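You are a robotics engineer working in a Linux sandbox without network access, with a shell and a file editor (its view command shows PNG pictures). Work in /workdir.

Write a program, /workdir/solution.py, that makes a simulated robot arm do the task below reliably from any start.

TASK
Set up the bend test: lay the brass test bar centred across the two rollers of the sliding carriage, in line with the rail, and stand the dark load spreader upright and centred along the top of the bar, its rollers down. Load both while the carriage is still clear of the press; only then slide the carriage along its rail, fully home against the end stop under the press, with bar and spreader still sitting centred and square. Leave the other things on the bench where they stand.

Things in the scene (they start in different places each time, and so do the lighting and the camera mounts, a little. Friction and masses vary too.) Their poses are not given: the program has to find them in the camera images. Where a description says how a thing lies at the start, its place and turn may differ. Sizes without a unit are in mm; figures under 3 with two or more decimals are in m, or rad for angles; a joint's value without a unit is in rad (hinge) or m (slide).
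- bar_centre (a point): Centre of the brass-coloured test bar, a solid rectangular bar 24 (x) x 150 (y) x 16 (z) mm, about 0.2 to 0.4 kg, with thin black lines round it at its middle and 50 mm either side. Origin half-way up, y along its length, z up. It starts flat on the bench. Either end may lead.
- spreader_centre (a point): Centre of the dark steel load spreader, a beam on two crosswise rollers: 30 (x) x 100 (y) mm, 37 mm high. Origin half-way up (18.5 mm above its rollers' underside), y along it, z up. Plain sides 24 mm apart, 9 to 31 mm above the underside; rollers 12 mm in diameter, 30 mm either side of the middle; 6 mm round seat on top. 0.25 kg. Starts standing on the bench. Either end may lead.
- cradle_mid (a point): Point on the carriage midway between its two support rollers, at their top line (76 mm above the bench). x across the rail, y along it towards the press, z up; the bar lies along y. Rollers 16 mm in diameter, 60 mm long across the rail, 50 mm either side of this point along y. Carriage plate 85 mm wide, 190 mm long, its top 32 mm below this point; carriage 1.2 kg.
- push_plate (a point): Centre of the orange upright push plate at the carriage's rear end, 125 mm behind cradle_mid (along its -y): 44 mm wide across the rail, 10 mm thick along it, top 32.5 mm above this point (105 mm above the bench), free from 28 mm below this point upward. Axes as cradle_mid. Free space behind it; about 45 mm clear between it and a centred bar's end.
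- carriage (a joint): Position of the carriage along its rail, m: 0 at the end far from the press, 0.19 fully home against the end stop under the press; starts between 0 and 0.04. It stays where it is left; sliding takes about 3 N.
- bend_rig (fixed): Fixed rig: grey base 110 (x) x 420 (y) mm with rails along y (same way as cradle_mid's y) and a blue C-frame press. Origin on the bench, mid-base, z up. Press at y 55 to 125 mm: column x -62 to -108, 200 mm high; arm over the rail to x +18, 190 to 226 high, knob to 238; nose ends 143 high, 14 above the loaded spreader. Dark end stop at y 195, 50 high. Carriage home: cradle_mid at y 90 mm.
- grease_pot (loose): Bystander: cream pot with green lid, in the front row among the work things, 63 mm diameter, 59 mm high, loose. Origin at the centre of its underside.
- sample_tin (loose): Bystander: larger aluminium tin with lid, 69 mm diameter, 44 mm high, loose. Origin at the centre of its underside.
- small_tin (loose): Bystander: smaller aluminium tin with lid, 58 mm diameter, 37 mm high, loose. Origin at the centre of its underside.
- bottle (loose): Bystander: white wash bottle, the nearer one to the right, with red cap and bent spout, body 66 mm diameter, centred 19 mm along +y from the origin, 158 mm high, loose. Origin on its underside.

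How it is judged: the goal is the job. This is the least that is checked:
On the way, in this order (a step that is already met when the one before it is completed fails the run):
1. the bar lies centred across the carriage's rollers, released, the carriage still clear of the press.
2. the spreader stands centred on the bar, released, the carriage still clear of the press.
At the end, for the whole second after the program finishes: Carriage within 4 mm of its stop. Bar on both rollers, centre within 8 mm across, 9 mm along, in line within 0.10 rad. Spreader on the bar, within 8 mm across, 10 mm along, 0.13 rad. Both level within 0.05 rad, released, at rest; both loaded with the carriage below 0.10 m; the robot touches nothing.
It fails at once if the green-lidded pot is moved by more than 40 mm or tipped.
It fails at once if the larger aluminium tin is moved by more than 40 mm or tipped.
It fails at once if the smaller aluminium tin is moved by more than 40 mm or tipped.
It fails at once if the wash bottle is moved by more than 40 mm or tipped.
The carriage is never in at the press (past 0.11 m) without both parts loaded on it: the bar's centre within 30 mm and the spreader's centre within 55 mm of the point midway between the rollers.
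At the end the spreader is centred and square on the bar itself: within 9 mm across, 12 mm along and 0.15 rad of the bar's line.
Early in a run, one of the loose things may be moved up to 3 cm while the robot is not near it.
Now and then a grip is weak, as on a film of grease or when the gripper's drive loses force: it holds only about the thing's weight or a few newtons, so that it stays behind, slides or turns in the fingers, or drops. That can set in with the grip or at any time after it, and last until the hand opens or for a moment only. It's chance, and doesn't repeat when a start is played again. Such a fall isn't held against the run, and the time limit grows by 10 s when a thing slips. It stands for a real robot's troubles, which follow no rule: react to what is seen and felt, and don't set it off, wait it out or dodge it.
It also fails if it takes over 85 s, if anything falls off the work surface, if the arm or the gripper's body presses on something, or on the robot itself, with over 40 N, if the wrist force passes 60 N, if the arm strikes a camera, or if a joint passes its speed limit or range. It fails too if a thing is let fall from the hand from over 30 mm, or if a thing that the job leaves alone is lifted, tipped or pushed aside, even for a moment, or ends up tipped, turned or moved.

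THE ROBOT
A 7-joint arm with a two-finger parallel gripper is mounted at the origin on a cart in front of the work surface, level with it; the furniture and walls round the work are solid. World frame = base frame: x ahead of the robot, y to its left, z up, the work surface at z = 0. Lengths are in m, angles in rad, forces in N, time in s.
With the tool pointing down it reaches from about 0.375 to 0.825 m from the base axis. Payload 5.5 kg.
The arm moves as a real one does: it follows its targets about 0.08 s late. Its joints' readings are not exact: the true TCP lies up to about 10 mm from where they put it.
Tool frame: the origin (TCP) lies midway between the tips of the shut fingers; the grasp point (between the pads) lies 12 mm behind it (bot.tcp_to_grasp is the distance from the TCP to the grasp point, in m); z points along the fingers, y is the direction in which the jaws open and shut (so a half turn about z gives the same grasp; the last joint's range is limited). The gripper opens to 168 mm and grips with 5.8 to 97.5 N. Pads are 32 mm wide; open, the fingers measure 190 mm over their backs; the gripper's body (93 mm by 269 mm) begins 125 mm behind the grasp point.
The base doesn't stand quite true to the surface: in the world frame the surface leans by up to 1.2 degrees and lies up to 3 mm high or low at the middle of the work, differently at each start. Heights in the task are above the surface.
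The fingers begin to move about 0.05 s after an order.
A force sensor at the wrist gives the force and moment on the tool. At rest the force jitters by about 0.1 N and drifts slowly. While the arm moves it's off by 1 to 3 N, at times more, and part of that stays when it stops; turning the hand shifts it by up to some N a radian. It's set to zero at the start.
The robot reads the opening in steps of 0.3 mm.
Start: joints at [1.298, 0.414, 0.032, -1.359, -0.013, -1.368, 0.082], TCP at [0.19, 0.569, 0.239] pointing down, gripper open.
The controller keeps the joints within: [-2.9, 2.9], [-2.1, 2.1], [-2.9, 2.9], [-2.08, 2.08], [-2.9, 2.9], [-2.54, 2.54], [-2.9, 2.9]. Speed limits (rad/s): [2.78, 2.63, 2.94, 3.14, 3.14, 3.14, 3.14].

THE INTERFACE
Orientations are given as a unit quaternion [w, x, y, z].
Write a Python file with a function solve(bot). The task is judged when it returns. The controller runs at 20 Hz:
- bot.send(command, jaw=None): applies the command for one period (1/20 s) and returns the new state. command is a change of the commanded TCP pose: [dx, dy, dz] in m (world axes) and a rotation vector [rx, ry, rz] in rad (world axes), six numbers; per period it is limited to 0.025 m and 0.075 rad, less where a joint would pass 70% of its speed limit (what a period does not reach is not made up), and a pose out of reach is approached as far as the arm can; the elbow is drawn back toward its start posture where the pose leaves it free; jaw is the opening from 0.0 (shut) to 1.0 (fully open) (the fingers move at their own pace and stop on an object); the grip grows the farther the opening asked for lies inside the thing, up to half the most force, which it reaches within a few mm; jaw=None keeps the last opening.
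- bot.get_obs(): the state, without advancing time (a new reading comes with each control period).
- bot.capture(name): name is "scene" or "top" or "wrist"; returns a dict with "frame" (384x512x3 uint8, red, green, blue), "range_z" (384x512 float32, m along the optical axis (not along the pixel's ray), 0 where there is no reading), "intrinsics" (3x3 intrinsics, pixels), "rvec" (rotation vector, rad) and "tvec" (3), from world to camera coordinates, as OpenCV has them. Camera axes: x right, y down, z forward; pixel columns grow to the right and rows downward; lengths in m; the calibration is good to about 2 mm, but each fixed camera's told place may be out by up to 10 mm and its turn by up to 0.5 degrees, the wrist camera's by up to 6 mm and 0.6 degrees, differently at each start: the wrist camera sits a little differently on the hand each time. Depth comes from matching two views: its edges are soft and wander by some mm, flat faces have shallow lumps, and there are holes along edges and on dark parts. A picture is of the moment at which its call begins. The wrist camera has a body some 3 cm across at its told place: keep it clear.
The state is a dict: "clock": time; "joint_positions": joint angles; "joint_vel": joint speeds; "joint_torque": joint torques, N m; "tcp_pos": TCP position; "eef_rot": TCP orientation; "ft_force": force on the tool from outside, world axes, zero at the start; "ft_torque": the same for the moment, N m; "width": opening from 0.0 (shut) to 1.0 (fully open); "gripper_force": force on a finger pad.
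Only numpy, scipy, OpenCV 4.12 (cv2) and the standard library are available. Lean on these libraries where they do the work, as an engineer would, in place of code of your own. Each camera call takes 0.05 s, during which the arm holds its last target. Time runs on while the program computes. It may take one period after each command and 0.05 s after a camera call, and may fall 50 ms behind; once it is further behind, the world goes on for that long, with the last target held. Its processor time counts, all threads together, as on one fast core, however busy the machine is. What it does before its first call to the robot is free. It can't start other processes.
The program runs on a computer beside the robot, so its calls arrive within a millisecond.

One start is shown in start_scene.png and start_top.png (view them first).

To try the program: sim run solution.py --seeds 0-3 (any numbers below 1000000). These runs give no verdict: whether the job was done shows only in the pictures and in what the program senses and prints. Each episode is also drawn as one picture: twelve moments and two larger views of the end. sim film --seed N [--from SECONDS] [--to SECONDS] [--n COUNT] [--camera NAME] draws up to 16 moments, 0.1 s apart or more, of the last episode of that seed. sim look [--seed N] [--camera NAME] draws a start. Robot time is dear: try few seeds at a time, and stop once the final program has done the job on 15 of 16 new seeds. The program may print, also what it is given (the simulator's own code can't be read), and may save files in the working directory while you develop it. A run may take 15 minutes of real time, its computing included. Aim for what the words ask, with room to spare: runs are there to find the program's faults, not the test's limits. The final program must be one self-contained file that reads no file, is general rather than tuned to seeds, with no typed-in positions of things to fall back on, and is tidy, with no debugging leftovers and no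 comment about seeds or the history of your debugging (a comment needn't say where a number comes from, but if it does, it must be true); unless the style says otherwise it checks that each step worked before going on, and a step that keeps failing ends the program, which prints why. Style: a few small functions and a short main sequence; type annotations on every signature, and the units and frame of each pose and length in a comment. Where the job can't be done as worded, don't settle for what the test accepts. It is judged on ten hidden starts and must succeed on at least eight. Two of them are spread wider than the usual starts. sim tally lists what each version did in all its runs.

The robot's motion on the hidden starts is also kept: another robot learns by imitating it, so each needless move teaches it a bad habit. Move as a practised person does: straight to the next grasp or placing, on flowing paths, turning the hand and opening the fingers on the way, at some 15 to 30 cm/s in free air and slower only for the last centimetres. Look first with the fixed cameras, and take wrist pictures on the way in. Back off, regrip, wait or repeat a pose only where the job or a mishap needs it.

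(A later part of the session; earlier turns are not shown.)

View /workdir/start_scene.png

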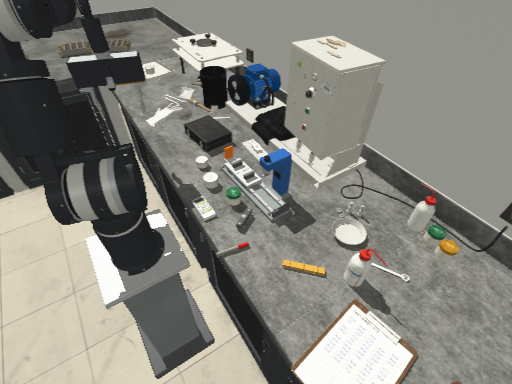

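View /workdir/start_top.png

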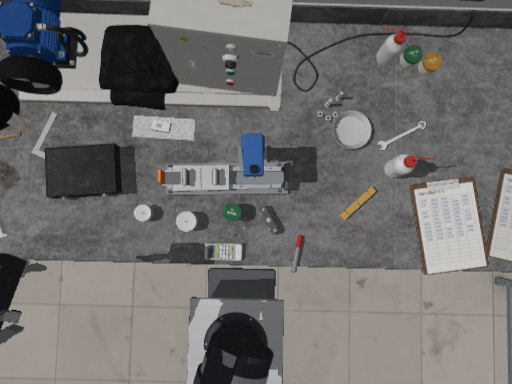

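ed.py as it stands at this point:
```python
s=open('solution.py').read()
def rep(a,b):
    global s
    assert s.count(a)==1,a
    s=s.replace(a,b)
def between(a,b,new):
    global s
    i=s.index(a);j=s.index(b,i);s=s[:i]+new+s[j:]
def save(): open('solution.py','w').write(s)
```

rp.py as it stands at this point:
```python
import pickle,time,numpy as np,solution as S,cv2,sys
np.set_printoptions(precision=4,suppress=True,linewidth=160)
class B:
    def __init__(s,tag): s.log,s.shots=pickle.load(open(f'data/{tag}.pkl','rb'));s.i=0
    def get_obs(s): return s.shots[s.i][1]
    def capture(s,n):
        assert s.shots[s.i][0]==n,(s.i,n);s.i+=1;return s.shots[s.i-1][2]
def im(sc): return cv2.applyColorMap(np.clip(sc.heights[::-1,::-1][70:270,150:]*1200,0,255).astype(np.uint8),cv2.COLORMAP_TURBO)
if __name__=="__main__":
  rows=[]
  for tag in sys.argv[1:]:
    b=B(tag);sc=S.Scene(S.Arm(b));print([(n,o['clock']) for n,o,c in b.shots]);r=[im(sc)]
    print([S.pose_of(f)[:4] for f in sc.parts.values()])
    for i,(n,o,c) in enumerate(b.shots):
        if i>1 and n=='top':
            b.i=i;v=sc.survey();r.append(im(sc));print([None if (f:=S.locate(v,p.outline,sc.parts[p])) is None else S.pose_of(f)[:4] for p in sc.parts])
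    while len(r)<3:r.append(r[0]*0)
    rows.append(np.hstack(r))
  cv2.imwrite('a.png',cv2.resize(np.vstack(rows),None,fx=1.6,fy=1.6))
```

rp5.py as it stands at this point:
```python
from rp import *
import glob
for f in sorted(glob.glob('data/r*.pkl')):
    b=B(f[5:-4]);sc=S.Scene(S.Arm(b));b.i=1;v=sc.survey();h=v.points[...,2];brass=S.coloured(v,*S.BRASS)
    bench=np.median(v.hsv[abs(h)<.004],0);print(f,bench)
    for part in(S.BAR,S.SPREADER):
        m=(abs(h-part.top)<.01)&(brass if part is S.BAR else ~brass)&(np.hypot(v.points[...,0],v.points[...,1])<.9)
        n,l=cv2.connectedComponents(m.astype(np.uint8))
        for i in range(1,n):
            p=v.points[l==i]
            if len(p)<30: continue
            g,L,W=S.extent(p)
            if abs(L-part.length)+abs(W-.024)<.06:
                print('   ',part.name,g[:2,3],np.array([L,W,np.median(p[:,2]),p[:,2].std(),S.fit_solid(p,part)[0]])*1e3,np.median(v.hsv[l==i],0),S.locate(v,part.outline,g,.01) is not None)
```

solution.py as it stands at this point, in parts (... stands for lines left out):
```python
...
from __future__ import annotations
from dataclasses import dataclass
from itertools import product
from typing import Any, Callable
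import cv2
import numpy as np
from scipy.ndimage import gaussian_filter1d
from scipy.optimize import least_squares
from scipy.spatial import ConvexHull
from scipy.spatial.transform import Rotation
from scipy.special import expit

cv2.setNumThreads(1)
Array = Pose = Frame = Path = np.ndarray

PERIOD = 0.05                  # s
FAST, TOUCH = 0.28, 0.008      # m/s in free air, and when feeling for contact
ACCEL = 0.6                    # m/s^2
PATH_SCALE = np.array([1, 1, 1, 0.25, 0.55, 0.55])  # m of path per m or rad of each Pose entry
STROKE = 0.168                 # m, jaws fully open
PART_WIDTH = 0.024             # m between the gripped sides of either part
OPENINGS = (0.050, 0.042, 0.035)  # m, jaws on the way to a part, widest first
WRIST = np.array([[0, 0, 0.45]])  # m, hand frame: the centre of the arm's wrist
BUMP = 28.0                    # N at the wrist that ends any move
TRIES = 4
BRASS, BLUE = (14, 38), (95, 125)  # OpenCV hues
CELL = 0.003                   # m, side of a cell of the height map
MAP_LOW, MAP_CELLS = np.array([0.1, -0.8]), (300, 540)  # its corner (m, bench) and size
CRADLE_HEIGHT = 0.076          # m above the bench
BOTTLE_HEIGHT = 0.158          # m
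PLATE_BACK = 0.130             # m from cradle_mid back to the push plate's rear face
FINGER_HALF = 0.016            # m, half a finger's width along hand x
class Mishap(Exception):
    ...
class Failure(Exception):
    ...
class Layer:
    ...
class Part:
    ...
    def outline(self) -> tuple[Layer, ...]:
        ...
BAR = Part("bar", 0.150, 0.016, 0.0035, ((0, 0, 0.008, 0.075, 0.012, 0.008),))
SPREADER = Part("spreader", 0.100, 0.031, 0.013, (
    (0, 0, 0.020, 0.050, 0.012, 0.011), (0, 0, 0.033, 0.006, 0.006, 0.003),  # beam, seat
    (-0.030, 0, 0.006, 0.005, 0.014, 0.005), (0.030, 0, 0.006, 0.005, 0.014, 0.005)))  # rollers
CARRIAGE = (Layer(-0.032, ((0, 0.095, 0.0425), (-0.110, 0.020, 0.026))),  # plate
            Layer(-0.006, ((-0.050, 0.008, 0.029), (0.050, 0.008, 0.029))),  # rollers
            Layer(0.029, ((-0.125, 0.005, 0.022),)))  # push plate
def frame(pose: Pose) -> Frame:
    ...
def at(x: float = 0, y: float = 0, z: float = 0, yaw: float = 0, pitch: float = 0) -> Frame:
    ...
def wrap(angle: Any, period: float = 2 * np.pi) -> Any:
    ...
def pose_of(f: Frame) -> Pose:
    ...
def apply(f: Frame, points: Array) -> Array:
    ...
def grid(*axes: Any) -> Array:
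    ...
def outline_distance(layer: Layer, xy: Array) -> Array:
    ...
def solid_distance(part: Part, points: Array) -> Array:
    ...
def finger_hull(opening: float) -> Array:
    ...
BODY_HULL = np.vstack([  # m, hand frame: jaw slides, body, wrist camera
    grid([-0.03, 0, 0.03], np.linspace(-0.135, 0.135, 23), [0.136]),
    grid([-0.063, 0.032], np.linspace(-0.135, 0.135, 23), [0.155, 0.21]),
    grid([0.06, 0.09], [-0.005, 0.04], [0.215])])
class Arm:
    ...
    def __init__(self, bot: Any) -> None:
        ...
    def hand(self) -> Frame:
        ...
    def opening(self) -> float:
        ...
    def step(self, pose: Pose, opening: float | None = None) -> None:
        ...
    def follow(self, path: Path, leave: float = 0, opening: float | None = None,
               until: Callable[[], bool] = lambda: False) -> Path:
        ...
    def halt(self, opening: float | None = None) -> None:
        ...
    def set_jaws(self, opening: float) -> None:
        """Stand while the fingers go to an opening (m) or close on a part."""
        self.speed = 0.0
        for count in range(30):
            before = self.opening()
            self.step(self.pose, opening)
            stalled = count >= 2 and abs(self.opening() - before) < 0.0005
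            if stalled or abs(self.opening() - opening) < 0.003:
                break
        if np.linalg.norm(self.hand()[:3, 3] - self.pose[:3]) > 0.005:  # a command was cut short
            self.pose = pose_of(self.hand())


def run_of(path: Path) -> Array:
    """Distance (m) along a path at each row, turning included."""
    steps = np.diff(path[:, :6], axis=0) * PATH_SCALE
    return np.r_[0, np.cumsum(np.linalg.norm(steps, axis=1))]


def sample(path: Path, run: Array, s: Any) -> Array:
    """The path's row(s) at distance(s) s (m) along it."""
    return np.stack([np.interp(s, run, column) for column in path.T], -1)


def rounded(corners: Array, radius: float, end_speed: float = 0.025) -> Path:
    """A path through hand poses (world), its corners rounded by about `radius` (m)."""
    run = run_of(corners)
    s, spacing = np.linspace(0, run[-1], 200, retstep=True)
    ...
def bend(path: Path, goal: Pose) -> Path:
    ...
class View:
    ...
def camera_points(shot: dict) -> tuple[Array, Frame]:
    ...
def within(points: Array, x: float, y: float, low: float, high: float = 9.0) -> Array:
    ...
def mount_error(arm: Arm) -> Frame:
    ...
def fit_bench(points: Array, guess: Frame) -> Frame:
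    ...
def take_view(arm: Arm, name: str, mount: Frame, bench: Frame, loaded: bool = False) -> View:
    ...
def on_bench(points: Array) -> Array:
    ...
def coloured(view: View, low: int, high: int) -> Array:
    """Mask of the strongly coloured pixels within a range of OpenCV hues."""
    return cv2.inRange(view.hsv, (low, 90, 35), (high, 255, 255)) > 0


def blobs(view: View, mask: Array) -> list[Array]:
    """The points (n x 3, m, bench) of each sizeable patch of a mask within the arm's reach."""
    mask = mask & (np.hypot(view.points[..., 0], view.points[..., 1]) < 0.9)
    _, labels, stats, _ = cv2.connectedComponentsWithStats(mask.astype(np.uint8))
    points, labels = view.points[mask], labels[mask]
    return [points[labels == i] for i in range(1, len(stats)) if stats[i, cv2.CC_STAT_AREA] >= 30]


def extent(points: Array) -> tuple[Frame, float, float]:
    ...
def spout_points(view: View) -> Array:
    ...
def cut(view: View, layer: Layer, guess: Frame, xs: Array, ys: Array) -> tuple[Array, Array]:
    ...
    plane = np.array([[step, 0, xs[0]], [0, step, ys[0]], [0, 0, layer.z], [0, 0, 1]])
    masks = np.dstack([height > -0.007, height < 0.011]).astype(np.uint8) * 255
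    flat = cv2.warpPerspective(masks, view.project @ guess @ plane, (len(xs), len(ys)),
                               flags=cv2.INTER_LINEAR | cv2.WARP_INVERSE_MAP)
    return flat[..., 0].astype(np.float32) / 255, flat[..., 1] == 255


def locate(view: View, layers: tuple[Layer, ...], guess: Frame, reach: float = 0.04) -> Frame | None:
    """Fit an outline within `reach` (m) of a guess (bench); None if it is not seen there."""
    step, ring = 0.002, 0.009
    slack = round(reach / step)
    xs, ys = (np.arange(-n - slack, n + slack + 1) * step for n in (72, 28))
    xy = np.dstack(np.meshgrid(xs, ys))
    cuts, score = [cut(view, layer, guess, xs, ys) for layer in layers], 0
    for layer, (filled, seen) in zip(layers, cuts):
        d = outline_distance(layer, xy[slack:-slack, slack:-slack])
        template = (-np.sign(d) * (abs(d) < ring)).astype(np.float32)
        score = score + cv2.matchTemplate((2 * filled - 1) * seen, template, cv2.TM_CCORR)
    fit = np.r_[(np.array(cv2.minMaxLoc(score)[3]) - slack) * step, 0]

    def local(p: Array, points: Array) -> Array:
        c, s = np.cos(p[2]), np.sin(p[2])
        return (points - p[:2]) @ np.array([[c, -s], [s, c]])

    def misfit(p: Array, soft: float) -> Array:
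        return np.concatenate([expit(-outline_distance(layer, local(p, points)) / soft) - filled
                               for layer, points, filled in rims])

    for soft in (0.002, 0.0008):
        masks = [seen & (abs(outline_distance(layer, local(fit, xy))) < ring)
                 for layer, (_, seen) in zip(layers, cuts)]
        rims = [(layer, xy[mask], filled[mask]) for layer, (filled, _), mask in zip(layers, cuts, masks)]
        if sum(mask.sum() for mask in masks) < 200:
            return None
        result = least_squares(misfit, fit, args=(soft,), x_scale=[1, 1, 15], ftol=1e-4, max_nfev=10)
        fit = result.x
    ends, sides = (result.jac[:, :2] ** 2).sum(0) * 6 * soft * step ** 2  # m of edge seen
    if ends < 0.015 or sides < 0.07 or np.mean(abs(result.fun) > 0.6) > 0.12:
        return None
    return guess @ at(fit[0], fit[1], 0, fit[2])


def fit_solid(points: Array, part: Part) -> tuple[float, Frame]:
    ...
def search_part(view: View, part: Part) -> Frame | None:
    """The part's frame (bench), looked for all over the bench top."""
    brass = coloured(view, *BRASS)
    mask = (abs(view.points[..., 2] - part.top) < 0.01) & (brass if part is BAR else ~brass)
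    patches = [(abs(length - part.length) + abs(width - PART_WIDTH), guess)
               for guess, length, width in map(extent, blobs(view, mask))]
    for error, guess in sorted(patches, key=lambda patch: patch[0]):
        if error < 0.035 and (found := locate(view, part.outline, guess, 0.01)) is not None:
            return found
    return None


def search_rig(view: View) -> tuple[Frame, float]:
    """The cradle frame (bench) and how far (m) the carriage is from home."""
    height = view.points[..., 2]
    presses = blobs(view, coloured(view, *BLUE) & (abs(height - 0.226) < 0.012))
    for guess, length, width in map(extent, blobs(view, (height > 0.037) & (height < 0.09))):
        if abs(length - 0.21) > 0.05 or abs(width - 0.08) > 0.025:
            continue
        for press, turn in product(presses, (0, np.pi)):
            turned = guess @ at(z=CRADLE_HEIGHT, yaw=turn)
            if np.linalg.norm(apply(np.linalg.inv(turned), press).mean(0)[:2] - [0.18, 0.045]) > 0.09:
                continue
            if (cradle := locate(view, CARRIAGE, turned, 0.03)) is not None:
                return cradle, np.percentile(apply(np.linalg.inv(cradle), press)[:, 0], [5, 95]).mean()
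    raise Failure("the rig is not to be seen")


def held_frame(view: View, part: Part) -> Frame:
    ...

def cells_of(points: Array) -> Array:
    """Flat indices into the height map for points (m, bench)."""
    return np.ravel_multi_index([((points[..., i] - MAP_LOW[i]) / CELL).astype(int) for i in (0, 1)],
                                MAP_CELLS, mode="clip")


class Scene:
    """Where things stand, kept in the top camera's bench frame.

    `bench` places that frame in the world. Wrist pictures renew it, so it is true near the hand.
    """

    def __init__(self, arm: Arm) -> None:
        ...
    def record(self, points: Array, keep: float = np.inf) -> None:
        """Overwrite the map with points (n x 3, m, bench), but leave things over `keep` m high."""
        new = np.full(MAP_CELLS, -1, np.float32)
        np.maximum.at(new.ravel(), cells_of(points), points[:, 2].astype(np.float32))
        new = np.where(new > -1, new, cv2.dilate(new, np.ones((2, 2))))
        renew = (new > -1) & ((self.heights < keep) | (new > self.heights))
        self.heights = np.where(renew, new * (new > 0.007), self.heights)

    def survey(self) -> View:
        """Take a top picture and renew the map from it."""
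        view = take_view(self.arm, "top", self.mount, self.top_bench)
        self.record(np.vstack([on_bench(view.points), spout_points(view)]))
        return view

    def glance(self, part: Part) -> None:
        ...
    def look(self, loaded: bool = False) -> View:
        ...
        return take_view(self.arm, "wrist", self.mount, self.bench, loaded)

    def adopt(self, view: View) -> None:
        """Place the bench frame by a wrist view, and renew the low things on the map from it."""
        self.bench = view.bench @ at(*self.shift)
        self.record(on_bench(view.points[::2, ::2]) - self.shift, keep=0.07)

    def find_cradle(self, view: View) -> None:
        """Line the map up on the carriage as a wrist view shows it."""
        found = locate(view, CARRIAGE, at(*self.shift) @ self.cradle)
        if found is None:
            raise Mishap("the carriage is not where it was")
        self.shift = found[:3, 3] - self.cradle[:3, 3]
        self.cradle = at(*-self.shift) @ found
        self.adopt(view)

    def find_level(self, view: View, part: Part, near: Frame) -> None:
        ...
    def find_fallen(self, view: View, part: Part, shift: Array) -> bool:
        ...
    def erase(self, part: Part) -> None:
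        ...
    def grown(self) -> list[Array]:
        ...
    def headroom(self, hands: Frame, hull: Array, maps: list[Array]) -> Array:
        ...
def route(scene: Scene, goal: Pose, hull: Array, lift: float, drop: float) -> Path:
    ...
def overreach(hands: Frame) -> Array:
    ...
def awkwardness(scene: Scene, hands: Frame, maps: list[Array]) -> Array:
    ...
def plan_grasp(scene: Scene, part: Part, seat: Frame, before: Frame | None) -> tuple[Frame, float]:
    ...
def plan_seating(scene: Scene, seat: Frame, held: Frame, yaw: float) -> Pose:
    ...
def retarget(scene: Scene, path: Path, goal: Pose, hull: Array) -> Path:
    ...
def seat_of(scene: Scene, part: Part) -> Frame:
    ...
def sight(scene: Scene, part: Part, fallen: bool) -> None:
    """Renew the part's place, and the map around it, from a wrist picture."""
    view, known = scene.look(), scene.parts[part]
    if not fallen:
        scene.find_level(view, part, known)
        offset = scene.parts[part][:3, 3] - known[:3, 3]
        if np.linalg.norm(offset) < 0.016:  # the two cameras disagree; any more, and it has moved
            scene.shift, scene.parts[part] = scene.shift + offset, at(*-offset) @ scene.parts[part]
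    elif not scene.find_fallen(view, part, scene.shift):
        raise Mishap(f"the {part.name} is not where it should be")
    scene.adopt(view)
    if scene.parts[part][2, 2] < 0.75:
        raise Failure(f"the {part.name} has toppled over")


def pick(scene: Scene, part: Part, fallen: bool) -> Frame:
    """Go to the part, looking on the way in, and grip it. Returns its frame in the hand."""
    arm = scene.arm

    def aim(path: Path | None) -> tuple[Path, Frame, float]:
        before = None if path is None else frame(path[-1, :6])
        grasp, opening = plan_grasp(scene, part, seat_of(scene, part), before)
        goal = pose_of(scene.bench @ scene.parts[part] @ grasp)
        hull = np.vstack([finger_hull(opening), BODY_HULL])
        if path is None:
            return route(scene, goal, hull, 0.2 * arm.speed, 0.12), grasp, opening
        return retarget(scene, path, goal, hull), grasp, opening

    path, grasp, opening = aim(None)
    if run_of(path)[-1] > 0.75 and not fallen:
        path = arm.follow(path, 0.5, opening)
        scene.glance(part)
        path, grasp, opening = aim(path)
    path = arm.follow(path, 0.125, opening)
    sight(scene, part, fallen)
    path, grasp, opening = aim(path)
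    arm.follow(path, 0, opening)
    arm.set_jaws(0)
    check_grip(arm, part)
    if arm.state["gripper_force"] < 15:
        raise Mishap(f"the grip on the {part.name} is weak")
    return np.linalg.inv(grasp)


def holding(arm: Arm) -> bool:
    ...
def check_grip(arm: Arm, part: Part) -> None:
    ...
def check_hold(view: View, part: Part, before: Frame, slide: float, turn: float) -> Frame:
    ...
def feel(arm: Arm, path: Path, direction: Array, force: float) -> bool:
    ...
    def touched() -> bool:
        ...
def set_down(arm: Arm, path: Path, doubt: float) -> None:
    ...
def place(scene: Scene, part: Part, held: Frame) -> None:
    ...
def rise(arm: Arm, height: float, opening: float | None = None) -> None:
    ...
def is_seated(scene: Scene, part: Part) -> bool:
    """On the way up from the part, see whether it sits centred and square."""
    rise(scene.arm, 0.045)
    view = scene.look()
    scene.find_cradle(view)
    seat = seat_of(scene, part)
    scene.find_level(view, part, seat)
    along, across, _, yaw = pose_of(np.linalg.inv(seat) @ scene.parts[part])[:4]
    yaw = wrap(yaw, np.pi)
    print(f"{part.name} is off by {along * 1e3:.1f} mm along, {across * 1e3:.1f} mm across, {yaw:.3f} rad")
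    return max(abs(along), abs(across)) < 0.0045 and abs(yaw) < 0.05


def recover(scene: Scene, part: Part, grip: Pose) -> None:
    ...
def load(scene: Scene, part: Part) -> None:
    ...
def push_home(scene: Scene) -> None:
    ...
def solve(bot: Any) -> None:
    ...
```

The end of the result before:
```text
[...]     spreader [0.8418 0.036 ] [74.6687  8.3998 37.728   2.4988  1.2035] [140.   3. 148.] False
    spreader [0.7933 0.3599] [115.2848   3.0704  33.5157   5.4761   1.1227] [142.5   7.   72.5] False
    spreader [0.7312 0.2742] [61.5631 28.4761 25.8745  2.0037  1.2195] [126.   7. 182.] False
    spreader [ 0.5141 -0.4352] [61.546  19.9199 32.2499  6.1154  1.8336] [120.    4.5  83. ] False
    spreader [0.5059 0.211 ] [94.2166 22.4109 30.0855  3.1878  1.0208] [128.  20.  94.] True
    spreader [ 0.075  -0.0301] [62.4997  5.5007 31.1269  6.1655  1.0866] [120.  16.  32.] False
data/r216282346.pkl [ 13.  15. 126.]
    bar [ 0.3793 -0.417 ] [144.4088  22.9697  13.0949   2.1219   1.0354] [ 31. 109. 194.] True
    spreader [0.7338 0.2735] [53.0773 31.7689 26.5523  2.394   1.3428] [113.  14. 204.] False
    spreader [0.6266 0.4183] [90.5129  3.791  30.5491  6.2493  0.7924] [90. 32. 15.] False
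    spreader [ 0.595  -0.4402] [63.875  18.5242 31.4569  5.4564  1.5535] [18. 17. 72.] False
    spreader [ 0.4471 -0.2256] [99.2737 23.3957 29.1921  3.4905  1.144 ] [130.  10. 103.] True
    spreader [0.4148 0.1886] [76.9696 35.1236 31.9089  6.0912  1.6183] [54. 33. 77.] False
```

```bash
cd /workdir; python3 - <<'E'
from ed import *
rep("FAST, TOUCH = 0.28, 0.008 ","FAST, TOUCH = 0.28, 0.006 ")
rep("PATH_SCALE = np.array([1, 1, 1, 0.25, 0.55, 0.55])  # m of path per m or rad of each Pose entry\n","")
between('def run_of','def sample','''def run_of(path: Path) -> Array:
    """Distance (m) along a path at each row, with turns counted so as to keep the joints slow."""
    steps = np.diff(path[:, :6], axis=0)
    twist = steps[:, 3] - np.diff(np.arctan2(path[:, 1], path[:, 0]))
    steps[:, 3] = np.maximum(0.25 * abs(steps[:, 3]), 0.2 * abs(twist))  # m per rad
    steps[:, 4:] *= 0.55
    return np.r_[0, np.cumsum(np.linalg.norm(steps, axis=1))]


''')
rep('''            stalled = count >= 2 and abs(self.opening() - before) < 0.0005
            if stalled or abs(self.opening() - opening) < 0.003:
''','''            if count >= 1 and abs(self.opening() - before) < 0.0015:
''')
rep("    arm.set_jaws(0)\n","    arm.set_jaws(PART_WIDTH - 0.001)  # lightly first, so that the part squares up unforced\n    arm.set_jaws(0)\n")
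rep("(low, 90, 35)","(low, 65, 35)")
between('''    patches = [(abs(length - part.length) + abs(width - PART_WIDTH), guess)''','''def search_rig''','''    options = []
    for patch in blobs(view, mask):
        guess, length, width = extent(patch)
        size_error = abs(length - part.length) + abs(width - PART_WIDTH)
        if size_error < 0.04:  # a flat top tells the part from a slice through something sloping
            options.append((size_error + 10 * np.std(patch[:, 2]), guess))
    fits = (locate(view, part.outline, guess, 0.01) for _, guess in sorted(options, key=lambda o: o[0]))
    return next((found for found in fits if found is not None), None)


''')
rep('''    mask = mask & (np.hypot(view.points[..., 0], view.points[..., 1]) < 0.9)''','''    mask = mask & (abs(np.hypot(view.points[..., 0], view.points[..., 1]) - 0.57) < 0.32)''')
rep('''class Scene:''','''def height_map(points: Array) -> Array:
    """The greatest height (m) of points (n x 3, bench) in each cell; -1 where there are none."""
    heights = np.full(MAP_CELLS, -1, np.float32)
    np.maximum.at(heights.ravel(), cells_of(points), points[:, 2].astype(np.float32))
    heights = np.where(heights > -1, heights, cv2.dilate(heights, np.ones((2, 2))))
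    return np.where((heights > -1) & (heights < 0.007), 0, heights)


class Scene:''')
between("        new = np.full(MAP_CELLS, -1","    def survey",'''        new = height_map(points)
        renew = (new >= 0) & ((self.heights < keep) | (new > self.heights))
        self.heights = np.where(renew, new, self.heights)

''')
rep('''    def find_cradle(''','''    def register(self, view: View) -> None:
        """Line the map up on whatever a wrist view shows standing around the parts."""
        slack = 6  # cells
        seen = height_map(on_bench(view.points[::2, ::2]) - self.shift)
        j, i, columns, rows = cv2.boundingRect((seen >= 0).view(np.uint8))
        seen = seen[i:i + rows, j:j + columns]
        known = np.pad(self.bare, slack)[i:i + rows + 2 * slack, j:j + columns + 2 * slack]
        misfit = cv2.matchTemplate(known.clip(0, 0.045), seen.clip(0, 0.045), cv2.TM_SQDIFF,
                                   mask=(seen >= 0).astype(np.float32))
        moves = grid(*[np.arange(-slack, slack + 1)] * 2)
        self.shift[:2] -= CELL * moves[np.argmin(misfit.ravel() + 0.001 * (moves ** 2).sum(1))]

    def find_cradle(''')
between('''    view, known = scene.look(), scene.parts[part]''','''    elif not scene.find_fallen''','''    view = scene.look()
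    scene.register(view)
    if not fallen:
        scene.find_level(view, part, scene.parts[part])
''')
rep("def locate(view: View, layers: tuple[Layer, ...], guess: Frame, reach: float = 0.04)","def locate(view: View, layers: tuple[Layer, ...], guess: Frame, reach: float = 0.044)")
save()
E
cat > rp6.py <<'E'
from rp import *
import glob
for f in sorted(glob.glob('data/r*.pkl')):
    b=B(f[5:-4]);sc=S.Scene(S.Arm(b));out=[]
    print(f,[S.pose_of(x)[:2] for x in sc.parts.values()])
    for i,(n,o,c) in enumerate(b.shots):
        if i<2 or n!='wrist': continue
        b.i=i;v=sc.look(o['gripper_force']>5);
        cr=S.locate(v,S.CARRIAGE,sc.cradle)
        if cr is not None: ref=('cradle',((cr-sc.cradle)[:2,3]*1e3).round(1))
        else:
            ref=[(p.name,((q-sc.parts[p])[:2,3]*1e3).round(1)) for p in sc.parts if (q:=S.locate(v,p.outline,sc.parts[p])) is not None]
        if o['gripper_force']>5 : continue
        sc.shift=np.zeros(3);t=time.time();sc.register(v);print('   ',round(o['clock'],1),sc.shift[:2]*1e3,ref,round(time.time()-t,3))
E
OMP_NUM_THREADS=1 python3 rp6.py
```

```text
data/r215684387.pkl [array([0.4652, 0.089 ]), array([0.5383, 0.2429])]
    2.4 [-12.  -9.] ('cradle', array([-15.6,  -4.5])) 0.01
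    6.8 [-3.  9.] ('cradle', array([-11.3,  -2. ])) 0.009
    8.2 [-12.  -6.] [('spreader', array([-1. , 25.1]))] 0.008
    13.2 [-9.  0.] ('cradle', array([-11.5,  -1.7])) 0.009
data/r215788362.pkl [array([ 0.379 , -0.4169]), array([ 0.4466, -0.2267])]
    4.7 [3. 0.] [('bar', array([16.7, -9.1]))] 0.01
    10.0 [-6.  0.] ('cradle', array([-4.4,  0.3])) 0.007
data/r215792747.pkl [array([ 0.4031, -0.376 ]), array([0.5057, 0.2092])]
    4.2 [-9.  6.] [('bar', array([-24.4,  -1.4]))] 0.006
    10.6 [-3.  0.] ('cradle', array([-1.7,  4.9])) 0.007
data/r215811695.pkl [array([ 0.4798, -0.4057]), array([0.3532, 0.3974])]
    4.2 [-9. 12.] [('bar', array([-25.1,  12.2]))] 0.007
    10.2 [-6.  3.] ('cradle', array([-4.5,  7. ])) 0.007
    11.8 [-3.  0.] [('spreader', array([-4.7,  8.6]))] 0.007
    16.8 [-6.  6.] ('cradle', array([-4.3,  7.6])) 0.006
data/r215816350.pkl [array([0.4333, 0.2669]), array([ 0.4315, -0.0766])]
    2.2 [ 0. -6.] [('bar', array([ 3.8, -4.5]))] 0.006
    8.1 [ 3. -6.] ('cradle', array([ 4.6, -1.7])) 0.006
    10.7 [0. 0.] ('cradle', array([ 2. , -0.1])) 0.006
    16.2 [ 0. -6.] ('cradle', array([ 2.9, -2.3])) 0.006
data/r215849467.pkl [array([0.4448, 0.2506]), array([ 0.4709, -0.4473])]
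    2.4 [-3. -6.] [('bar', array([-6.6, -3.5]))] 0.007
    7.0 [-6. -6.] ('cradle', array([-6.3, -0.8])) 0.006
    10.3 [-9.  6.] [('spreader', array([15.7, 14. ]))] 0.006
    16.9 [-6.  0.] ('cradle', array([-6.4, -1.5])) 0.008
data/r215860238.pkl [array([ 0.4751, -0.246 ]), array([ 0.3517, -0.2905])]
    3.5 [-3.  6.] [('bar', array([14., 10.])), ('spreader', array([-2.2,  8.9]))] 0.006
    8.9 [-6.  3.] ('cradle', array([-3.4,  4.3])) 0.007
    11.1 [0. 6.] [('spreader', array([-2.2,  6.7]))] 0.009
    16.6 [-6.  3.] ('cradle', array([-3.5,  4.6])) 0.007
data/r216269533.pkl [array([ 0.4608, -0.0169]), array([ 0.5483, -0.3141])]
    2.7 [-18.  -6.] ('cradle', array([-18.5,  -4.2])) 0.006
    7.1 [-12.  -3.] ('cradle', array([-14.6,  -2.8])) 0.007
    7.6 [-12.   0.] ('cradle', array([-14.5,  -2.7])) 0.006
    8.2 [-15.   0.] ('cradle', array([-14. ,  -0.3])) 0.009
data/r216275578.pkl [array([ 0.4487, -0.2407]), array([ 0.4153, -0.1002])]
    3.6 [-3.  0.] [('bar', array([-3.7, -1.6])), ('spreader', array([-15.1,   7.6]))] 0.007
    9.8 [-6. -6.] ('cradle', array([-5.5, -3.1])) 0.006
    11.6 [-6. -3.] ('cradle', array([-5., -2.])) 0.008
    16.9 [-6. -3.] ('cradle', array([-5.8, -3. ])) 0.006
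data/r216277973.pkl [array([ 0.4031, -0.376 ]), array([0.5057, 0.2092])]
    4.1 [-3. 12.] [('bar', array([-23.2,  -0.8]))] 0.008
    11.1 [-3.  0.] ('cradle', array([-2.8,  4.2])) 0.008
    12.2 [-3.  3.] ('cradle', array([-3.4,  3.3])) 0.008
    16.9 [-3.  0.] ('cradle', array([-2.7,  5.5])) 0.009
data/r216282346.pkl [array([ 0.379 , -0.4169]), array([ 0.4466, -0.2267])]
    4.7 [0. 0.] [('bar', array([16.7, -9.5]))] 0.006
    11.2 [-6. -3.] ('cradle', array([-4.1, -0.2])) 0.006
    13.1 [0. 0.] [('spreader', array([-1.3,  2.4]))] 0.007
    18.7 [-6. -3.] ('cradle', array([-4.3, -0. ])) 0.006
```

```bash
cd /workdir; cat > rp7.py <<'E'
from rp import *
r=[]
for tag,i in(('r215684387',5),('r215811695',3),('r216277973',3)):
    b=B(tag);sc=S.Scene(S.Arm(b));b.i=i;v=sc.look();seen=S.height_map(S.on_bench(v.points[::2,::2]))
    j,i,c,ro=cv2.boundingRect((seen>=0).view(np.uint8))
    f=lambda h:cv2.resize(cv2.applyColorMap(np.clip(h[i:i+ro,j:j+c]*2000+20,0,255).astype(np.uint8),cv2.COLORMAP_TURBO),(600,500),interpolation=0)
    r.append(np.hstack([f(seen),f(sc.bare)]))
cv2.imwrite('a.png',np.vstack(r))
E
python3 rp7.py
```

View /workdir/a.png

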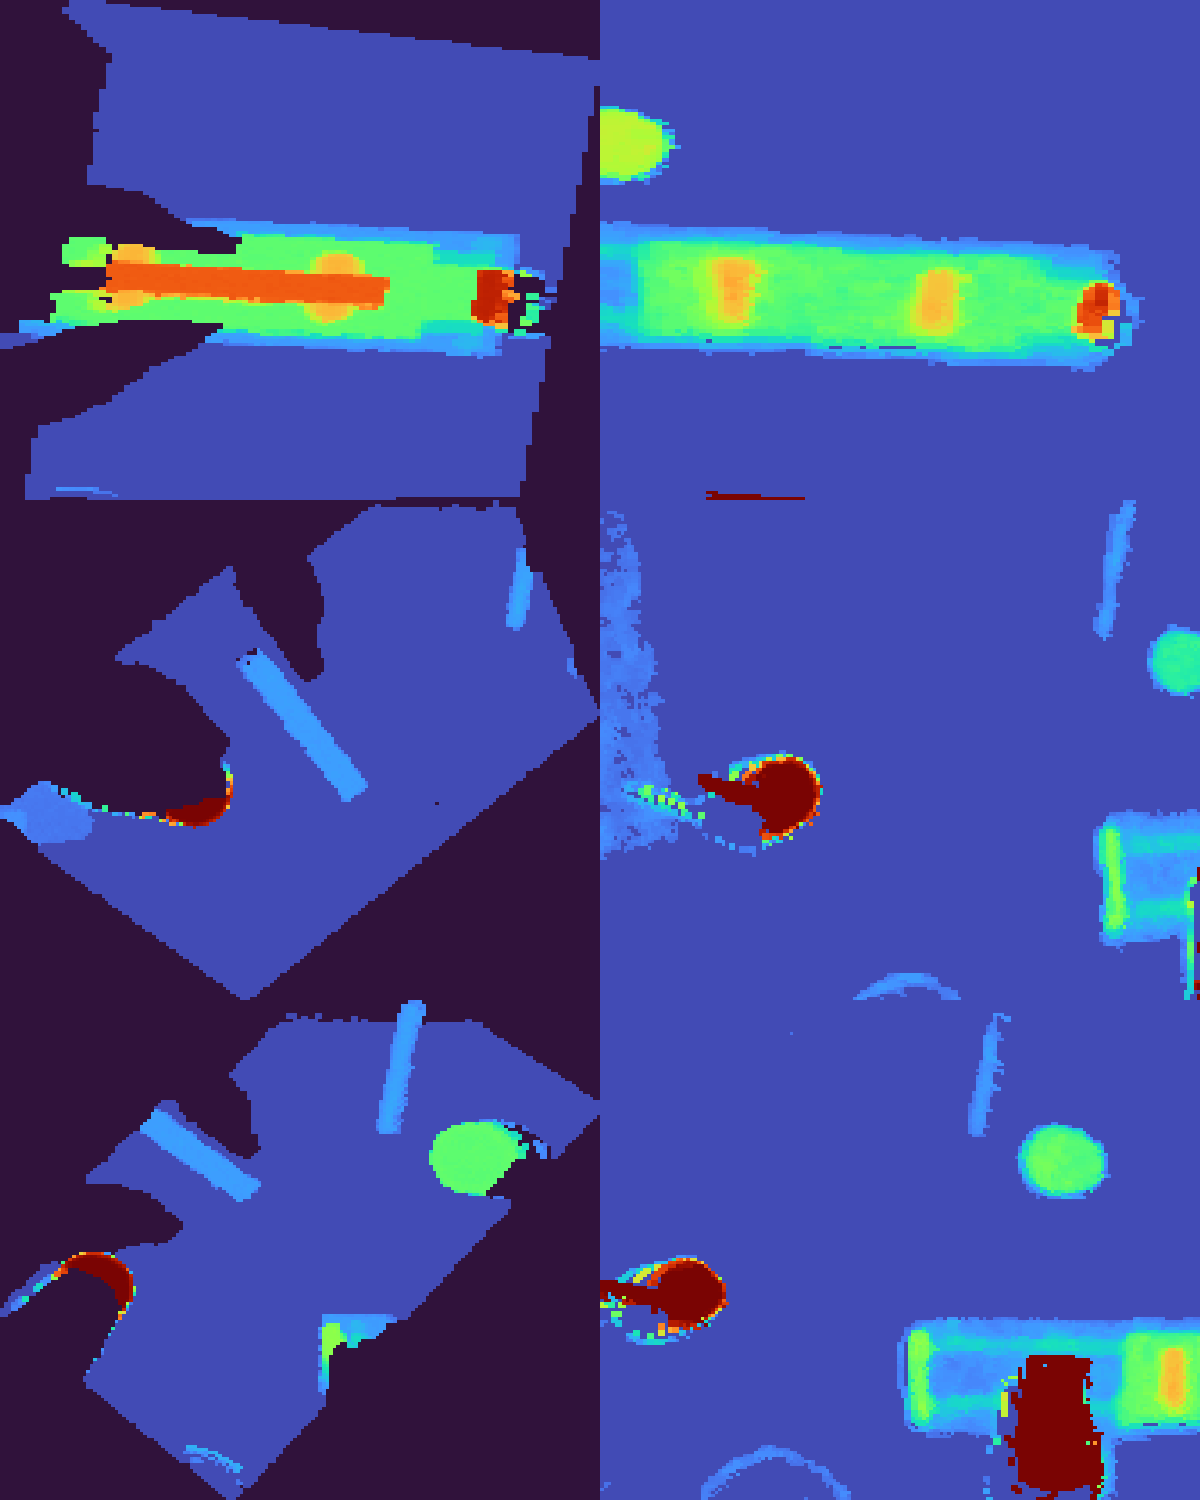

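```bash
cd /workdir; python3 - <<'E'
from ed import *
rep('''    scene.register(view)
    if not fallen:
''','''    if not scene.shift.any():  # nothing has lined the two cameras up yet
        scene.register(view)
    if not fallen:
''')
rep("reach: float = 0.044","reach: float = 0.05")
save()
E
python3 mkdev.py; sim run dev.py --seeds 9,11-17 | grep -v "route\|drawn\|printed"
```

```text
seed 9: ran (22.45 s)
  peaks (forces smoothed over 0.04 s; joint_speed as a share of its limit): {'wrist_N': 13.9, 'joint_speed': 0.29}
      [0.00] plan_grasp ('bar', '0.0 0.0 3.5 | 0.000 0.000 0.000', 0.05, 'shift', [0.0, 0.0])
      [1.70] plan_grasp ('bar', '0.0 0.0 3.5 | 0.000 0.000 0.000', 0.05, 'shift', [0.0, 0.0])
      [3.00] plan_grasp ('bar', '0.0 0.0 3.5 | 0.000 0.000 0.000', 0.05, 'shift', [-18.0, -6.0])
      [4.70] held_frame -1.3 0.0 -3.3 | 0.000 0.001 0.000
      [5.50] held_frame -1.3 0.0 -3.3 | 0.000 0.001 0.000
      [6.90] feel (np.True_, 'left mm', 3.6)
    bar is off by 0.0 mm along, -1.4 mm across, -0.008 rad
      [7.60] plan_grasp ('spreader', '0.0 0.0 13.0 | 3.142 0.000 0.000', 0.05, 'shift', [-14.5, -2.9])
      [9.10] plan_grasp ('spreader', '0.0 0.0 13.0 | 3.142 0.000 0.000', 0.05, 'shift', [-14.5, -2.9])
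      [10.45] plan_grasp ('spreader', '0.0 0.0 13.0 | 3.142 0.000 0.000', 0.05, 'shift', [-14.5, -2.9])
      [12.15] held_frame -0.1 0.0 -11.0 | 0.000 -0.001 0.000
      [14.15] held_frame -0.2 0.0 -11.0 | 0.000 -0.001 0.000
      [15.70] feel (np.True_, 'left mm', 2.5)
    spreader is off by 1.0 mm along, -0.7 mm across, 0.005 rad
      [20.20] feel (np.True_, 'left mm', 10.2)
    end stop felt: True, 0.0 mm short of where it was expected
    mingrip 36.638453006744385
    end 21.15
    log r216490944
seed 11: ran (26.75 s)
  peaks (forces smoothed over 0.04 s; joint_speed as a share of its limit): {'wrist_N': 12.1, 'joint_speed': 0.3}
      [0.00] plan_grasp ('bar', '0.0 0.0 3.5 | 3.142 0.000 0.000', 0.05, 'shift', [0.0, 0.0])
      [1.70] plan_grasp ('bar', '0.0 0.0 3.5 | 3.142 0.000 0.000', 0.05, 'shift', [0.0, 0.0])
      [3.15] plan_grasp ('bar', '0.0 0.0 3.5 | 3.142 0.000 0.000', 0.05, 'shift', [9.0, 0.0])
      [4.85] held_frame 0.1 0.0 -4.0 | 0.000 0.001 0.000
      [7.05] held_frame 0.1 0.0 -4.1 | 0.000 0.000 0.000
      [8.65] feel (np.True_, 'left mm', 1.7)
    bar is off by 0.1 mm along, 1.0 mm across, 0.001 rad
      [9.35] plan_grasp ('spreader', '0.0 0.0 13.0 | 3.142 0.000 0.000', 0.05, 'shift', [9.6, 0.5])
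      [11.25] plan_grasp ('spreader', '0.0 0.0 13.0 | 3.142 0.000 0.000', 0.05, 'shift', [9.6, 0.5])
      [12.65] plan_grasp ('spreader', '0.0 0.0 13.0 | 3.142 0.000 0.000', 0.05, 'shift', [9.6, 0.5])
      [14.35] held_frame 0.7 0.0 -11.9 | 0.000 -0.002 0.000
      [17.45] held_frame 0.8 0.0 -11.9 | 0.000 -0.004 0.000
      [19.05] feel (np.True_, 'left mm', 2.0)
    spreader is off by 0.0 mm along, -1.1 mm across, 0.001 rad
      [24.50] feel (np.True_, 'left mm', 9.5)
    end stop felt: True, -0.9 mm short of where it was expected
    mingrip 36.25560700893402
    end 25.45
    log r216492165
seed 12: ran (28.45 s)
  peaks (forces smoothed over 0.04 s; joint_speed as a share of its limit): {'wrist_N': 28.5, 'joint_speed': 0.4}
      [0.00] plan_grasp ('bar', '-10.7 -0.0 3.5 | 0.000 0.000 0.000', 0.05, 'shift', [0.0, 0.0])
      [1.60] plan_grasp ('bar', '-32.1 -0.0 3.5 | 0.000 0.000 0.000', 0.05, 'shift', [0.0, 0.0])
      [3.05] plan_grasp ('bar', '-32.1 -0.0 3.5 | 0.000 0.000 0.000', 0.05, 'shift', [-6.0, -9.0])
      [4.75] held_frame 31.9 0.0 -2.5 | 0.000 0.002 0.000
      [7.20] held_frame 32.4 0.0 -2.6 | 0.000 0.002 0.000
      [8.70] feel (np.True_, 'left mm', 2.4)
    bar is off by -0.7 mm along, 0.7 mm across, -0.003 rad
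      [9.40] plan_grasp ('spreader', '7.1 0.0 17.7 | 0.000 -0.300 0.000', 0.05, 'shift', [-6.8, -4.4])
      [11.35] plan_grasp ('spreader', '7.1 0.0 17.7 | 0.000 -0.300 0.000', 0.05, 'shift', [-6.8, -4.4])
      [12.75] plan_grasp ('spreader', '0.0 0.0 17.7 | 0.000 -0.300 0.000', 0.05, 'shift', [-6.8, -4.4])
      [14.45] held_frame -7.0 0.0 -16.0 | 0.000 0.300 0.000
      [17.65] held_frame -6.5 0.0 -16.2 | 0.000 0.300 0.000
      [19.10] feel (np.True_, 'left mm', 2.8)
    spreader is off by -0.4 mm along, -0.6 mm across, -0.002 rad
      [26.20] feel (np.True_, 'left mm', 7.7)
    end stop felt: True, -2.8 mm short of where it was expected
    mingrip 36.84356510639191
    end 27.15
    log r216486825
seed 13: ran (21.35 s)
  peaks (forces smoothed over 0.04 s; joint_speed as a share of its limit): {'wrist_N': 10.11, 'joint_speed': 0.27}
      [0.00] plan_grasp ('bar', '0.0 0.0 3.5 | 0.000 0.000 0.000', 0.05, 'shift', [0.0, 0.0])
      [1.70] plan_grasp ('bar', '0.0 0.0 3.5 | 0.000 0.000 0.000', 0.05, 'shift', [-12.0, -12.0])
      [3.40] held_frame -1.9 0.0 -3.4 | 0.000 0.001 0.000
      [4.55] held_frame -1.9 0.0 -3.4 | 0.000 0.001 0.000
      [6.20] feel (np.True_, 'left mm', 1.9)
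    bar is off by -0.1 mm along, -0.4 mm across, 0.001 rad
      [6.90] plan_grasp ('spreader', '0.0 0.0 13.0 | 3.142 0.000 0.000', 0.05, 'shift', [-12.5, -4.4])
      [9.10] plan_grasp ('spreader', '0.0 0.0 13.0 | 3.142 0.000 0.000', 0.05, 'shift', [-12.5, -4.4])
      [10.80] held_frame -0.3 0.0 -11.9 | 0.000 -0.002 0.000
      [12.90] held_frame 0.2 0.0 -11.9 | 0.000 -0.002 0.000
      [14.40] feel (np.True_, 'left mm', 2.5)
    spreader is off by -1.0 mm along, -0.2 mm across, -0.001 rad
      [19.10] feel (np.True_, 'left mm', 9.4)
    end stop felt: True, -1.1 mm short of where it was expected
    mingrip 36.578330397605896
    end 20.05
    log r216479399
seed 14: ran (25.8 s)
  peaks (forces smoothed over 0.04 s; joint_speed as a share of its limit): {'wrist_N': 18.44, 'joint_speed': 0.41}
      [0.00] plan_grasp ('bar', '0.0 0.0 3.5 | 0.000 0.000 0.000', 0.05, 'shift', [0.0, 0.0])
      [1.60] plan_grasp ('bar', '0.0 0.0 3.5 | 0.000 0.000 0.000', 0.05, 'shift', [0.0, 0.0])
      [2.95] plan_grasp ('bar', '0.0 0.0 3.5 | 0.000 0.000 0.000', 0.05, 'shift', [-3.0, -12.0])
      [4.70] held_frame -0.8 0.0 -3.4 | 0.000 -0.002 0.000
      [7.25] held_frame -0.8 0.0 -3.5 | 0.000 -0.000 0.000
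      [8.75] feel (np.True_, 'left mm', 2.3)
    bar is off by 0.1 mm along, 0.0 mm across, 0.009 rad
      [9.45] plan_grasp ('spreader', '0.0 0.0 13.0 | 0.000 0.000 0.000', 0.035, 'shift', [-3.4, -9.9])
      [11.75] plan_grasp ('spreader', '0.0 0.0 13.0 | 0.000 0.000 0.000', 0.05, 'shift', [-3.4, -9.9])
      [13.45] held_frame -1.6 0.0 -13.2 | 0.000 0.002 0.000
      [15.85] held_frame -0.7 0.0 -13.2 | 0.000 0.001 0.000
      [17.35] feel (np.True_, 'left mm', 2.2)
    spreader is off by -1.0 mm along, 0.1 mm across, 0.002 rad
      [23.55] feel (np.True_, 'left mm', 8.9)
    end stop felt: True, -1.9 mm short of where it was expected
    mingrip 36.59560739994049
    end 24.5
    log r216528861
seed 15: stopped at 31.22 s: the arm or the gripper's body pressed on something with over 40 N (gripper body/arm wrist3 on control_box_c6) (31.22 s)
  peaks (forces smoothed over 0.04 s; joint_speed as a share of its limit): {'wrist_N': 41.12, 'joint_speed': 0.72}
    there is no room to grasp the bar
      [1.40] plan_grasp ('bar', '10.7 0.0 8.2 | 0.000 0.300 0.000', 0.05, 'shift', [0.0, 0.0])
      [4.35] plan_grasp ('bar', '21.4 0.0 8.2 | 0.000 0.300 0.000', 0.042, 'shift', [-3.0, 0.0])
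      [6.15] held_frame -37.4 0.0 -18.1 | 0.000 -0.311 0.000
      [9.20] held_frame -37.6 0.0 -17.9 | 0.000 -0.303 0.000
      [12.75] feel (np.True_, 'left mm', 2.9)
    bar is off by -0.1 mm along, 0.1 mm across, 0.008 rad
      [13.45] plan_grasp ('spreader', '-7.1 -0.0 17.7 | 3.142 -0.300 0.000', 0.05, 'shift', [-1.7, -4.7])
      [15.20] plan_grasp ('spreader', '-7.1 -0.0 17.7 | 3.142 -0.300 0.000', 0.05, 'shift', [-1.7, -4.7])
      [16.60] plan_grasp ('spreader', '0.0 0.0 17.7 | 3.142 -0.300 0.000', 0.05, 'shift', [-1.7, -4.7])
      [18.30] held_frame -1.6 0.0 -18.2 | 0.000 0.296 0.000
      [21.85] held_frame -1.0 0.0 -18.4 | 0.000 0.296 0.000
      [23.65] feel (np.True_, 'left mm', 1.1)
    spreader is off by 1.1 mm along, -0.3 mm across, -0.016 rad
seed 16: ran (25.85 s)
  peaks (forces smoothed over 0.04 s; joint_speed as a share of its limit): {'wrist_N': 18.65, 'joint_speed': 0.47}
      [0.00] plan_grasp ('bar', '0.0 0.0 3.5 | 0.000 0.000 0.000', 0.05, 'shift', [0.0, 0.0])
      [1.80] plan_grasp ('bar', '0.0 0.0 3.5 | 0.000 0.000 0.000', 0.05, 'shift', [0.0, 3.0])
      [3.55] held_frame -1.2 0.0 -3.3 | 0.000 0.002 0.000
      [6.55] held_frame -1.2 0.0 -3.4 | 0.000 0.002 0.000
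      [8.10] feel (np.True_, 'left mm', 2.2)
    bar is off by 0.7 mm along, 0.7 mm across, 0.001 rad
      [8.80] plan_grasp ('spreader', '0.0 0.0 13.0 | 0.000 0.000 0.000', 0.05, 'shift', [1.2, 8.7])
      [9.90] plan_grasp ('spreader', '0.0 0.0 13.0 | 0.000 0.000 0.000', 0.05, 'shift', [1.2, 8.7])
      [11.30] plan_grasp ('spreader', '0.0 0.0 13.0 | 0.000 0.000 0.000', 0.05, 'shift', [1.2, 8.7])
      [13.00] held_frame -1.2 0.0 -12.9 | 0.000 0.002 0.000
      [15.50] held_frame -1.3 0.0 -13.0 | 0.000 0.000 0.000
      [17.00] feel (np.True_, 'left mm', 2.2)
    spreader is off by -0.6 mm along, 0.7 mm across, -0.007 rad
      [23.60] feel (np.False_, 'left mm', 8.9)
    end stop felt: False, -1.5 mm short of where it was expected
    stopped: the carriage did not come up against its end stop
    mingrip 36.55951380729675
    end 24.55
    log r216544048
seed 17: ran (19.15 s)
  peaks (forces smoothed over 0.04 s; joint_speed as a share of its limit): {'wrist_N': 28.43, 'joint_speed': 0.3}
      [0.00] plan_grasp ('bar', '0.0 0.0 3.5 | 0.000 0.000 0.000', 0.05, 'shift', [0.0, 0.0])
      [2.05] plan_grasp ('bar', '0.0 0.0 3.5 | 0.000 0.000 0.000', 0.05, 'shift', [0.0, 0.0])
    the bar is not in the grip
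      [4.75] plan_grasp ('bar', '0.0 0.0 3.5 | 0.000 0.000 0.000', 0.05, 'shift', [0.0, 0.0])
      [5.00] plan_grasp ('bar', '0.0 0.0 3.5 | 0.000 0.000 0.000', 0.05, 'shift', [3.0, -3.0])
    the bar is not in the grip
      [7.65] plan_grasp ('bar', '0.0 0.0 3.5 | 0.000 0.000 0.000', 0.05, 'shift', [3.0, -3.0])
      [7.90] plan_grasp ('bar', '0.0 0.0 3.5 | 0.000 0.000 0.000', 0.05, 'shift', [3.0, -3.0])
      [9.60] held_frame -1.7 0.0 -3.5 | 0.000 0.000 0.000
      [10.65] held_frame -1.3 0.0 -3.5 | 0.000 0.001 0.000
      [12.40] feel (np.True_, 'left mm', 1.6)
    bar is off by 0.1 mm along, -0.1 mm across, 0.001 rad
      [13.10] plan_grasp ('spreader', '0.0 0.0 13.0 | 3.142 0.000 0.000', 0.05, 'shift', [5.7, -7.7])
    the spreader is not where it should be
      [15.65] plan_grasp ('spreader', '-7.1 -0.0 13.0 | 0.000 0.000 0.000', 0.05, 'shift', [5.7, -7.7])
      [15.95] plan_grasp ('spreader', '0.0 0.0 13.0 | 0.000 0.000 0.000', 0.05, 'shift', [5.7, -7.7])
      [17.65] held_frame 8.0 0.0 -15.6 | 0.000 0.182 0.000
    the spreader is slipping in the fingers
    stopped: the hand met something
    mingrip 15.583476126194
    end 17.85
    log r216556343
8 run
```

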